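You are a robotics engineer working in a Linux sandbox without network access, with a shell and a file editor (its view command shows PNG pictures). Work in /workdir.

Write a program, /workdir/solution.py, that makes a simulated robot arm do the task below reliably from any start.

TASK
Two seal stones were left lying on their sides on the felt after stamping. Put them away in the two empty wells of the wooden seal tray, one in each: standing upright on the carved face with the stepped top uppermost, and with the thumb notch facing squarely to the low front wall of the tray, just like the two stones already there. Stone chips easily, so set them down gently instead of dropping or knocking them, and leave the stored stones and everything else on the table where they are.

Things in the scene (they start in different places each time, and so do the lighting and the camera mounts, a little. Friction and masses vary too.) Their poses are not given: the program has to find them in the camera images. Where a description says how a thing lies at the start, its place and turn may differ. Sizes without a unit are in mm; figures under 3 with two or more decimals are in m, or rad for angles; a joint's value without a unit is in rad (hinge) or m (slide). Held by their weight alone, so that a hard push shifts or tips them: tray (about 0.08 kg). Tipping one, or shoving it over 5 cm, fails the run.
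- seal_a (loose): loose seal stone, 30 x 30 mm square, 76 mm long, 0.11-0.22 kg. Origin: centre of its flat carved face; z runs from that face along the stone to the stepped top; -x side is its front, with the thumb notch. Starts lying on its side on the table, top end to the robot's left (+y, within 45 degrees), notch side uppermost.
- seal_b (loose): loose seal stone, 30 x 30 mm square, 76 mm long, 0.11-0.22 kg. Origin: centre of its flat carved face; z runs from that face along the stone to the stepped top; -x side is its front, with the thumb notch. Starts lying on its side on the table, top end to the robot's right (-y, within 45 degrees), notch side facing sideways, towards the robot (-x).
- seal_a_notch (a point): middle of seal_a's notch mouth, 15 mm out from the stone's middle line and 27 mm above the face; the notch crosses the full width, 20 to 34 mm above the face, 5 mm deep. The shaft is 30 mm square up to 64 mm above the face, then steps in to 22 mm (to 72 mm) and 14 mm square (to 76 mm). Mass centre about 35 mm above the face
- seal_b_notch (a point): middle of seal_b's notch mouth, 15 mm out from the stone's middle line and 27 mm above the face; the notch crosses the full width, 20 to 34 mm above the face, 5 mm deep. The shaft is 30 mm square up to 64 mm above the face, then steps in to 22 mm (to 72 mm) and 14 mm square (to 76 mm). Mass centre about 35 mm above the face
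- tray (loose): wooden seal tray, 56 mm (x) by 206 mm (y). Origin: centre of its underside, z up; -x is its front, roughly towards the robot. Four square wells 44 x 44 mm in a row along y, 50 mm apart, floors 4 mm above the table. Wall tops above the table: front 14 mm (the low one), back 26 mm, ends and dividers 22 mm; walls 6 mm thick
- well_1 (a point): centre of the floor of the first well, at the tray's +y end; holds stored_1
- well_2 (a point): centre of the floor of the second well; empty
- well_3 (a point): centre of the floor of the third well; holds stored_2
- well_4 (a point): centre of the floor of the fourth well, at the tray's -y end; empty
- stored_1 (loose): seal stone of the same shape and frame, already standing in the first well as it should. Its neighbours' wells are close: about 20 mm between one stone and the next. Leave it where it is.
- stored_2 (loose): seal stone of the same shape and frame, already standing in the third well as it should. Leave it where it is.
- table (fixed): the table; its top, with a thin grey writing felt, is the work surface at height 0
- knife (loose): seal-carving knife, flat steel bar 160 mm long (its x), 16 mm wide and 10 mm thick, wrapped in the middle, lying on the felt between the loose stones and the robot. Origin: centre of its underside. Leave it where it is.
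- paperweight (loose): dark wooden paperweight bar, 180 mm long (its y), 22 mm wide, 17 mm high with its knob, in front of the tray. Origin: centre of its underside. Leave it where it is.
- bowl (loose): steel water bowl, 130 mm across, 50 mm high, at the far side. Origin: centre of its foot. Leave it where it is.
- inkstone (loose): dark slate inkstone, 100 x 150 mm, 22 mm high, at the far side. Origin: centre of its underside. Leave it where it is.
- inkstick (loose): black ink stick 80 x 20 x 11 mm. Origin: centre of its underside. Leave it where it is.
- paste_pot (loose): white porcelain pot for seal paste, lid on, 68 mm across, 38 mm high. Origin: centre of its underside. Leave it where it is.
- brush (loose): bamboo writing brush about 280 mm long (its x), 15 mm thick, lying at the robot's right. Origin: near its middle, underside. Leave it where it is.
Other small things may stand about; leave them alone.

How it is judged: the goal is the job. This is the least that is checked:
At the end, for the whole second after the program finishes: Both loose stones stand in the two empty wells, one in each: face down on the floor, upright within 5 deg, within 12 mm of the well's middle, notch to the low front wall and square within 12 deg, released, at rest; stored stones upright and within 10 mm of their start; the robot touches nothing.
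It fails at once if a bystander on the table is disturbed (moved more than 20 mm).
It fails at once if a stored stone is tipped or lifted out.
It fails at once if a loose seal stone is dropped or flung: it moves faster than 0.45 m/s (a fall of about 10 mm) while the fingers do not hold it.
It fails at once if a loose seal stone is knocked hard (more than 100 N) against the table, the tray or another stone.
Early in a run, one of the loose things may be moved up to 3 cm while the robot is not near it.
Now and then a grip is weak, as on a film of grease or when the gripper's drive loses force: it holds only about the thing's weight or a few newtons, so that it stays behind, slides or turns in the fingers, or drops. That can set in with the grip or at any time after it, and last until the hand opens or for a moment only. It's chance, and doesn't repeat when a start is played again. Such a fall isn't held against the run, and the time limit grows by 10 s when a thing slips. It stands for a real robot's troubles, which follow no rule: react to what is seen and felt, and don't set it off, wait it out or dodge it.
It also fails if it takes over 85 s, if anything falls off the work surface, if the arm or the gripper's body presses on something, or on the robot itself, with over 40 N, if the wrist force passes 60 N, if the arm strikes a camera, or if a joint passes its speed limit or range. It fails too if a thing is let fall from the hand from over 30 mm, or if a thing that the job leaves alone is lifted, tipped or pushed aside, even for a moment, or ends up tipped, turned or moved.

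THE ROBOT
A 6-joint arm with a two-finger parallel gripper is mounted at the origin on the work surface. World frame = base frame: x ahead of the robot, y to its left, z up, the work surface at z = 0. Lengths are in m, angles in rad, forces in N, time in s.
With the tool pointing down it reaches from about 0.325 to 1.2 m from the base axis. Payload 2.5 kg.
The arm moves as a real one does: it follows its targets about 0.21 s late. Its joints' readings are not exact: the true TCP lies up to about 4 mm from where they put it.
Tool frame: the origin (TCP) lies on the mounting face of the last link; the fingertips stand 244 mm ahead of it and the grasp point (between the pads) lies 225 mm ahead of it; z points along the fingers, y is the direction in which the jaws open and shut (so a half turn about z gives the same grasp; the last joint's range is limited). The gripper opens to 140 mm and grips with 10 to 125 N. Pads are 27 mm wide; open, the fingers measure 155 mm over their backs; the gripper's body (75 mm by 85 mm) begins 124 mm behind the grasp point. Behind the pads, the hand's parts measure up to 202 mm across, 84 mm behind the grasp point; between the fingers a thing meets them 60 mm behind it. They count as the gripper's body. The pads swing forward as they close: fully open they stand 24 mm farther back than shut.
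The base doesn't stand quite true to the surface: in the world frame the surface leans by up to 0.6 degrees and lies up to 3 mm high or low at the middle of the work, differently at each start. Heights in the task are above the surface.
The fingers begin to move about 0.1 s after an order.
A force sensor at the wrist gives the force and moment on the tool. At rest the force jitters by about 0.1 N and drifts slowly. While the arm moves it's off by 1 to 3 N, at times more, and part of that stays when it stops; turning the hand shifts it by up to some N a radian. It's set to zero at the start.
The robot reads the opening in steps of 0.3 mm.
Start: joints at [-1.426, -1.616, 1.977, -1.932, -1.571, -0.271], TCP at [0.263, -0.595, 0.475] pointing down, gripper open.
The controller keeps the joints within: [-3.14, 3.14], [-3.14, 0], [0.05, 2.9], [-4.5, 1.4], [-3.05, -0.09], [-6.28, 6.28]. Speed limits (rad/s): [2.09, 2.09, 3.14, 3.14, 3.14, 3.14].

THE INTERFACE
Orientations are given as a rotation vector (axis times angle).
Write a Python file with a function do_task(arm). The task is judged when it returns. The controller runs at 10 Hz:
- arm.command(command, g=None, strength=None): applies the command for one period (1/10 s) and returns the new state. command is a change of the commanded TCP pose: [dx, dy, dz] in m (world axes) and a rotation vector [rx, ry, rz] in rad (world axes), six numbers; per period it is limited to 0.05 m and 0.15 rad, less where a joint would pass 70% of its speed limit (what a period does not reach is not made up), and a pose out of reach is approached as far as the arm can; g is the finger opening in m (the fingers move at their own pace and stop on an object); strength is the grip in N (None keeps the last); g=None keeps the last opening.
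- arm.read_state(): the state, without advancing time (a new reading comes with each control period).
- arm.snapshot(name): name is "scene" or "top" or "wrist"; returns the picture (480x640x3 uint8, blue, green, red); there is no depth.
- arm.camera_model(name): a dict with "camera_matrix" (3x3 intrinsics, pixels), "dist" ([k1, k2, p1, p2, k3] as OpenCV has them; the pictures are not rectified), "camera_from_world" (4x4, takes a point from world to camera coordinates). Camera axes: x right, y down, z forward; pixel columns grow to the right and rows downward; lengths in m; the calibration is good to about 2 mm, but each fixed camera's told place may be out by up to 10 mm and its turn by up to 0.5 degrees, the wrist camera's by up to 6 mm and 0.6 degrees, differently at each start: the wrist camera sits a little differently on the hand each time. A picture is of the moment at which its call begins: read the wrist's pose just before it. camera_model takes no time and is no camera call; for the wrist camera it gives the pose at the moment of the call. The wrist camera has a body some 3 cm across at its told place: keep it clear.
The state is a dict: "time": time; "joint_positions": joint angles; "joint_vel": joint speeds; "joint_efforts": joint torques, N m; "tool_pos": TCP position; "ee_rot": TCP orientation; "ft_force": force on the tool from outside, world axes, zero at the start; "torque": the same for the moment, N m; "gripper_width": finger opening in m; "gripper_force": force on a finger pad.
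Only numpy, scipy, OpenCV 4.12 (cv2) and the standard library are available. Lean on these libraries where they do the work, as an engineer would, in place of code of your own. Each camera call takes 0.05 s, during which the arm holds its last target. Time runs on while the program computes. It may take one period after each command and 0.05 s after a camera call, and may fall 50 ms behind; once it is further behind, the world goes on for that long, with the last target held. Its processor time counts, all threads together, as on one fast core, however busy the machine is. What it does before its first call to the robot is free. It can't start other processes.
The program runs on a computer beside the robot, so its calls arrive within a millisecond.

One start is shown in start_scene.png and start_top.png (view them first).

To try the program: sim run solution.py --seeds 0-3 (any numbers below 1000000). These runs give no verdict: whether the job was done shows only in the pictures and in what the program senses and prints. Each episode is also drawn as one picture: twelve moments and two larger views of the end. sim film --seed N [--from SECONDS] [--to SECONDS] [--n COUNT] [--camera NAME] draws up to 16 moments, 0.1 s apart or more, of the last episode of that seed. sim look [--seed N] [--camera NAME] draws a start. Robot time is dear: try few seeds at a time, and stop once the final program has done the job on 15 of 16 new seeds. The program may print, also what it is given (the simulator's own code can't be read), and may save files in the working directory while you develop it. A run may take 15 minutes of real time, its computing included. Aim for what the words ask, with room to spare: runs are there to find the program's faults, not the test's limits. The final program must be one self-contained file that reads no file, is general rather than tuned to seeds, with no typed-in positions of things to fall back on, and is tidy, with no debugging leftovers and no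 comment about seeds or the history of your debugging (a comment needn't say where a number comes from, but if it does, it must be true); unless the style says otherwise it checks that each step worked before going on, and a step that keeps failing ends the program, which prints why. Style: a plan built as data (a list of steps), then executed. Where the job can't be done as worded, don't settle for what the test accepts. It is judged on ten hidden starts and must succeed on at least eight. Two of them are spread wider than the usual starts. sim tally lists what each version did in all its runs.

View /workdir/start_scene.png

View /workdir/start_top.png

```bash
cd /workdir; ls -la; sim --help; sim run --help; sim look --help; sim film --help; nproc; python3 -V
```

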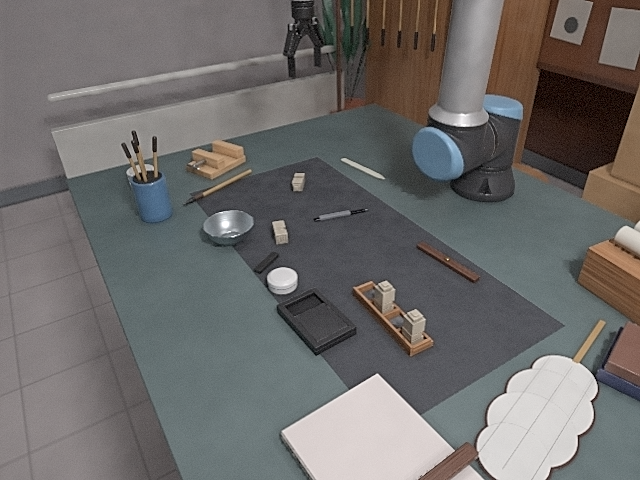

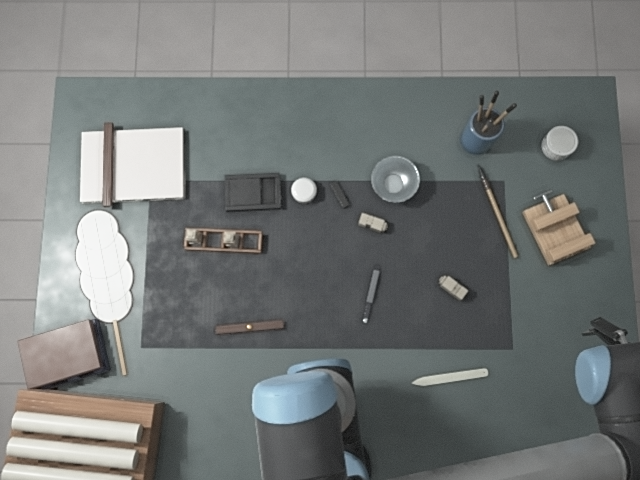

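```text
total 848
drwxr-xr-x  3 agent agent   4096 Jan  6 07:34 .
drwxr-xr-x 23 root  root    4096 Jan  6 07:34 ..
drwxr-xr-x  2 agent agent   4096 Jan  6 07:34 pics
-rw-r--r--  1 agent agent 469208 Jan  1  1970 start_scene.png
-rw-r--r--  1 agent agent 381117 Jan  1  1970 start_top.png
usage: sim [-h] {run,look,film,tally} ...

positional arguments:
  {run,look,film,tally}

options:
  -h, --help            show this help message and exit
usage: sim run [-h] [--seeds SEEDS] [--film] program

positional arguments:
  program

options:
  -h, --help     show this help message and exit
  --seeds SEEDS
  --film
usage: sim look [-h] [--seed SEED] [--camera CAMERA]

options:
  -h, --help       show this help message and exit
  --seed SEED
  --camera CAMERA
usage: sim film [-h] [--seed SEED] [--from START] [--to STOP] [--n N]
                [--camera CAMERA]

options:
  -h, --help       show this help message and exit
  --seed SEED
  --from START
  --to STOP
  --n N
  --camera CAMERA
4
Python 3.13.15
```

```bash
cd /workdir; sim look --seed 1 --camera wrist; for s in 1 2 3 4 5 6; do sim look --seed $s --camera top; done; ls pics; sim tally; python3 -c "import cv2,scipy,numpy;print(cv2.__version__,scipy.__version__,numpy.__version__)"; pip list 2>/dev/null
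```

```text
picture: /workdir/pics/look_1.png
picture: /workdir/pics/look_2.png
picture: /workdir/pics/look_3.png
picture: /workdir/pics/look_4.png
picture: /workdir/pics/look_5.png
picture: /workdir/pics/look_6.png
picture: /workdir/pics/look_7.png
look_1.png
look_2.png
look_3.png
look_4.png
look_5.png
look_6.png
look_7.png
no runs yet
4.12.0 1.16.1 2.3.5
```

```bash
cd /workdir; python3 -c "
import cv2,numpy as np
I=[cv2.imread(f'pics/look_{i}.png') for i in range(2,8)]
print(I[0].shape)
cv2.imwrite('m.png',np.vstack([np.hstack(I[0:2]),np.hstack(I[2:4]),np.hstack(I[4:6])]))"
```

View /workdir/m.png

View /workdir/pics/look_1.png

```text
(480, 640, 3)
```

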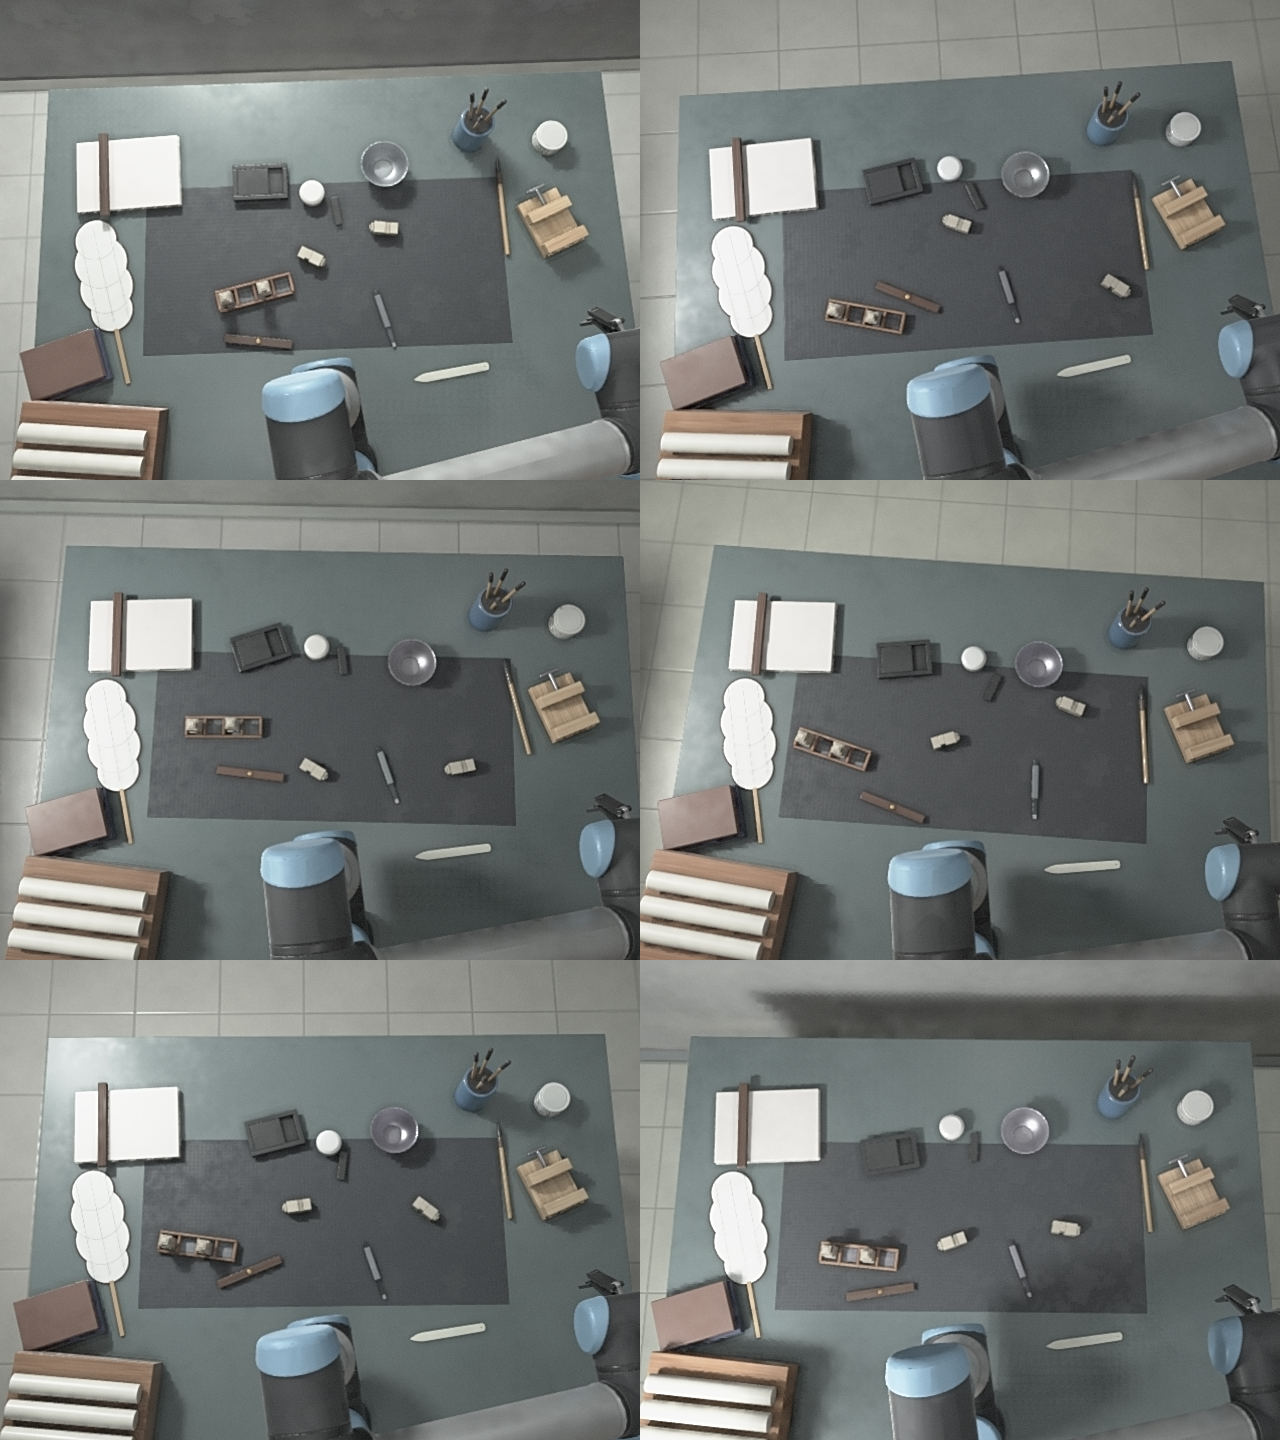

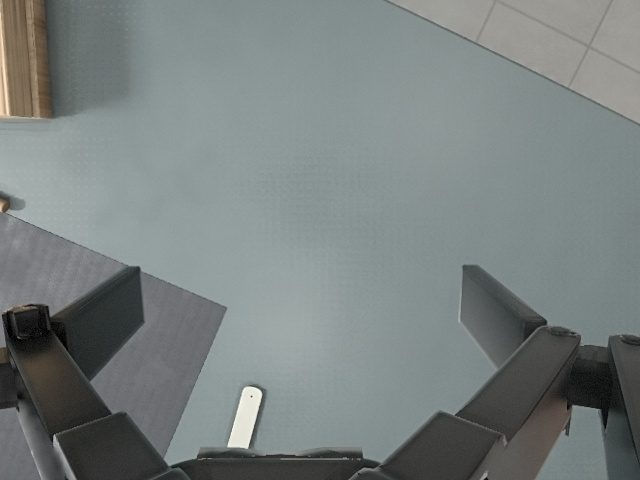

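```bash
cd /workdir; mkdir -p d; cat > probe.py <<'E'
import numpy as np, cv2, pickle
from scipy.spatial.transform import Rotation as Rot
np.set_printoptions(precision=4,suppress=True,linewidth=160)
def do_task(arm):
    log=[];shots=[]
    s=arm.read_state(); print(s)
    for n in ('scene','top','wrist'): print(n,arm.camera_model(n))
    def shot(n):
        s=arm.read_state(); m=arm.camera_model(n); shots.append((n,s,m,arm.snapshot(n)))
    for n in ('scene','top','wrist'): shot(n)
    cur=[np.array(s['tool_pos']),Rot.from_rotvec(s['ee_rot'])]
    def go(p,R,T,g=None,hold=6):
        p0,R0=cur; rv=(R*R0.inv()).as_rotvec(); n=int(T*10); a0=0
        for i in range(1,n+1+hold):
            u=min(1,i/n); a=u*u*(3-2*u)
            st=arm.command(list((np.array(p)-p0)*(a-a0))+list(rv*(a-a0)),g=g); a0=a
            log.append((p0+(np.array(p)-p0)*a,Rot.from_rotvec(rv*a)*R0,st))
        cur[:]=[np.array(p),R]
        print(st['time'],st['tool_pos']-cur[0],st['joint_positions'],st['ft_force'],st['gripper_width'])
    def down(y): return Rot.from_euler('z',y,degrees=True)*Rot.from_euler('x',np.pi)
    print(cur[1].as_matrix())
    y0=np.degrees(np.arctan2(*cur[1].as_matrix()[[1,0],0]));print('yaw',y0)
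    Y=0 if abs(y0)<90 else 180
    go([.55,-.2,.42],down(Y),2.5); shot('wrist');shot('top');shot('scene')
    go([.55,0.05,.42],down(Y),1.2,g=0.05); shot('wrist')
    go([.55,.25,.42],down(Y),1.2,g=0.03); shot('wrist')
    go([.55,.25,.42],down(Y+90),2,g=0.0); shot('wrist');shot('scene')
    go([.55,.25,.36],down(Y+90),1,g=0.14,hold=12); shot('wrist')
    pickle.dump((log,shots),open('d/probe.pkl','wb'))
E
sim run probe.py --seeds 1
```

```text
seed 1: ran (13.35 s)
  peaks (forces smoothed over 0.04 s; joint_speed as a share of its limit): {'wrist_N': 1.11, 'joint_speed': 0.37}
  printed:
    {'time': 0.0, 'joint_positions': array([-1.426 , -1.6163,  1.9774, -1.9319, -1.5708, -0.271 ]), 'joint_vel': array([-0.0002,  0.0003, -0.002 ,  0.0009,  0.0006,  0.0012]), 'joint_efforts': array([  0.34  , -39.6851, -44.7617,  -4.3008,   0.0472,   0.022 ]), 'tool_pos': array([ 0.2626, -0.5946,  0.4751]), 'ee_rot': array([ 2.6321, -1.7151,  0.    ]), 'ft_force': array([0., 0., 0.]), 'torque': array([0.0115, 0.0076, 0.0043]), 'gripper_force': 0.0, 'gripper_width': 0.14014000000000001}
    scene {'camera_matrix': array([[489.9711,   0.    , 324.9637],
           [  0.    , 489.9711, 229.7005],
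           [  0.    ,   0.    ,   1.    ]]), 'dist': array([-0.0168,  0.    ,  0.    ,  0.    ,  0.    ]), 'camera_from_world': array([[-0.8417,  0.5398,  0.0132,  0.4545],
           [ 0.3053,  0.4959, -0.8129, -0.1693],
           [-0.4453, -0.6802, -0.5822,  1.4773],
           [ 0.    ,  0.    ,  0.    ,  1.    ]])}
    top {'camera_matrix': array([[645.5347,   0.    , 322.0022],
           [  0.    , 645.5347, 242.1715],
           [  0.    ,   0.    ,   1.    ]]), 'dist': array([0.0165, 0.    , 0.    , 0.    , 0.    ]), 'camera_from_world': array([[-0.0343, -0.9993, -0.0111,  0.0625],
           [-0.9802,  0.0358, -0.1947,  0.5673],
           [ 0.195 ,  0.0042, -0.9808,  1.6554],
           [ 0.    ,  0.    ,  0.    ,  1.    ]])}
    wrist {'camera_matrix': array([[474.1046,   0.    , 317.7764],
           [  0.    , 474.1046, 231.3159],
           [  0.    ,   0.    ,   1.    ]]), 'dist': array([-0.0419,  0.    ,  0.    ,  0.    ,  0.    ]), 'camera_from_world': array([[-0.9146, -0.4043,  0.0007, -0.0044],
           [-0.3962,  0.8966,  0.1979,  0.6112],
           [-0.0806,  0.1808, -0.9802,  0.5877],
           [ 0.    ,  0.    ,  0.    ,  1.    ]])}
    [[ 0.4039 -0.9148  0.    ]
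     [-0.9148 -0.4039 -0.    ]
     [ 0.     -0.     -1.    ]]
    yaw -66.17703034062376
    3.25 [-0. -0.  0.] [-0.6507 -1.6903  2.1495 -2.03   -1.5708 -0.6506] [ 0.5312  1.4302 -0.0269] 0.14014000000000001
    5.2 [ 0.     -0.0001  0.    ] [-0.2301 -1.752   2.2002 -2.019  -1.5708 -0.2301] [0.546  1.2288 0.2033] 0.050050000000000004
    7.05 [-0.     -0.0001  0.    ] [ 0.1343 -1.6562  2.1196 -2.0342 -1.5708  0.1343] [ 0.8188  1.2516 -0.068 ] 0.03003
    9.7 [0. 0. 0.] [ 0.1345 -1.6561  2.1195 -2.0342 -1.5708 -1.436 ] [-0.8035  2.1289  0.1541] 0.0
    12.0 [-0.  0. -0.] [ 0.1345 -1.5972  2.1863 -2.1599 -1.5708 -1.4363] [-0.5403  1.8424 -0.1636] 0.139854
seed 1 drawn, picture: /workdir/pics/film_1_1.png
1 run
```

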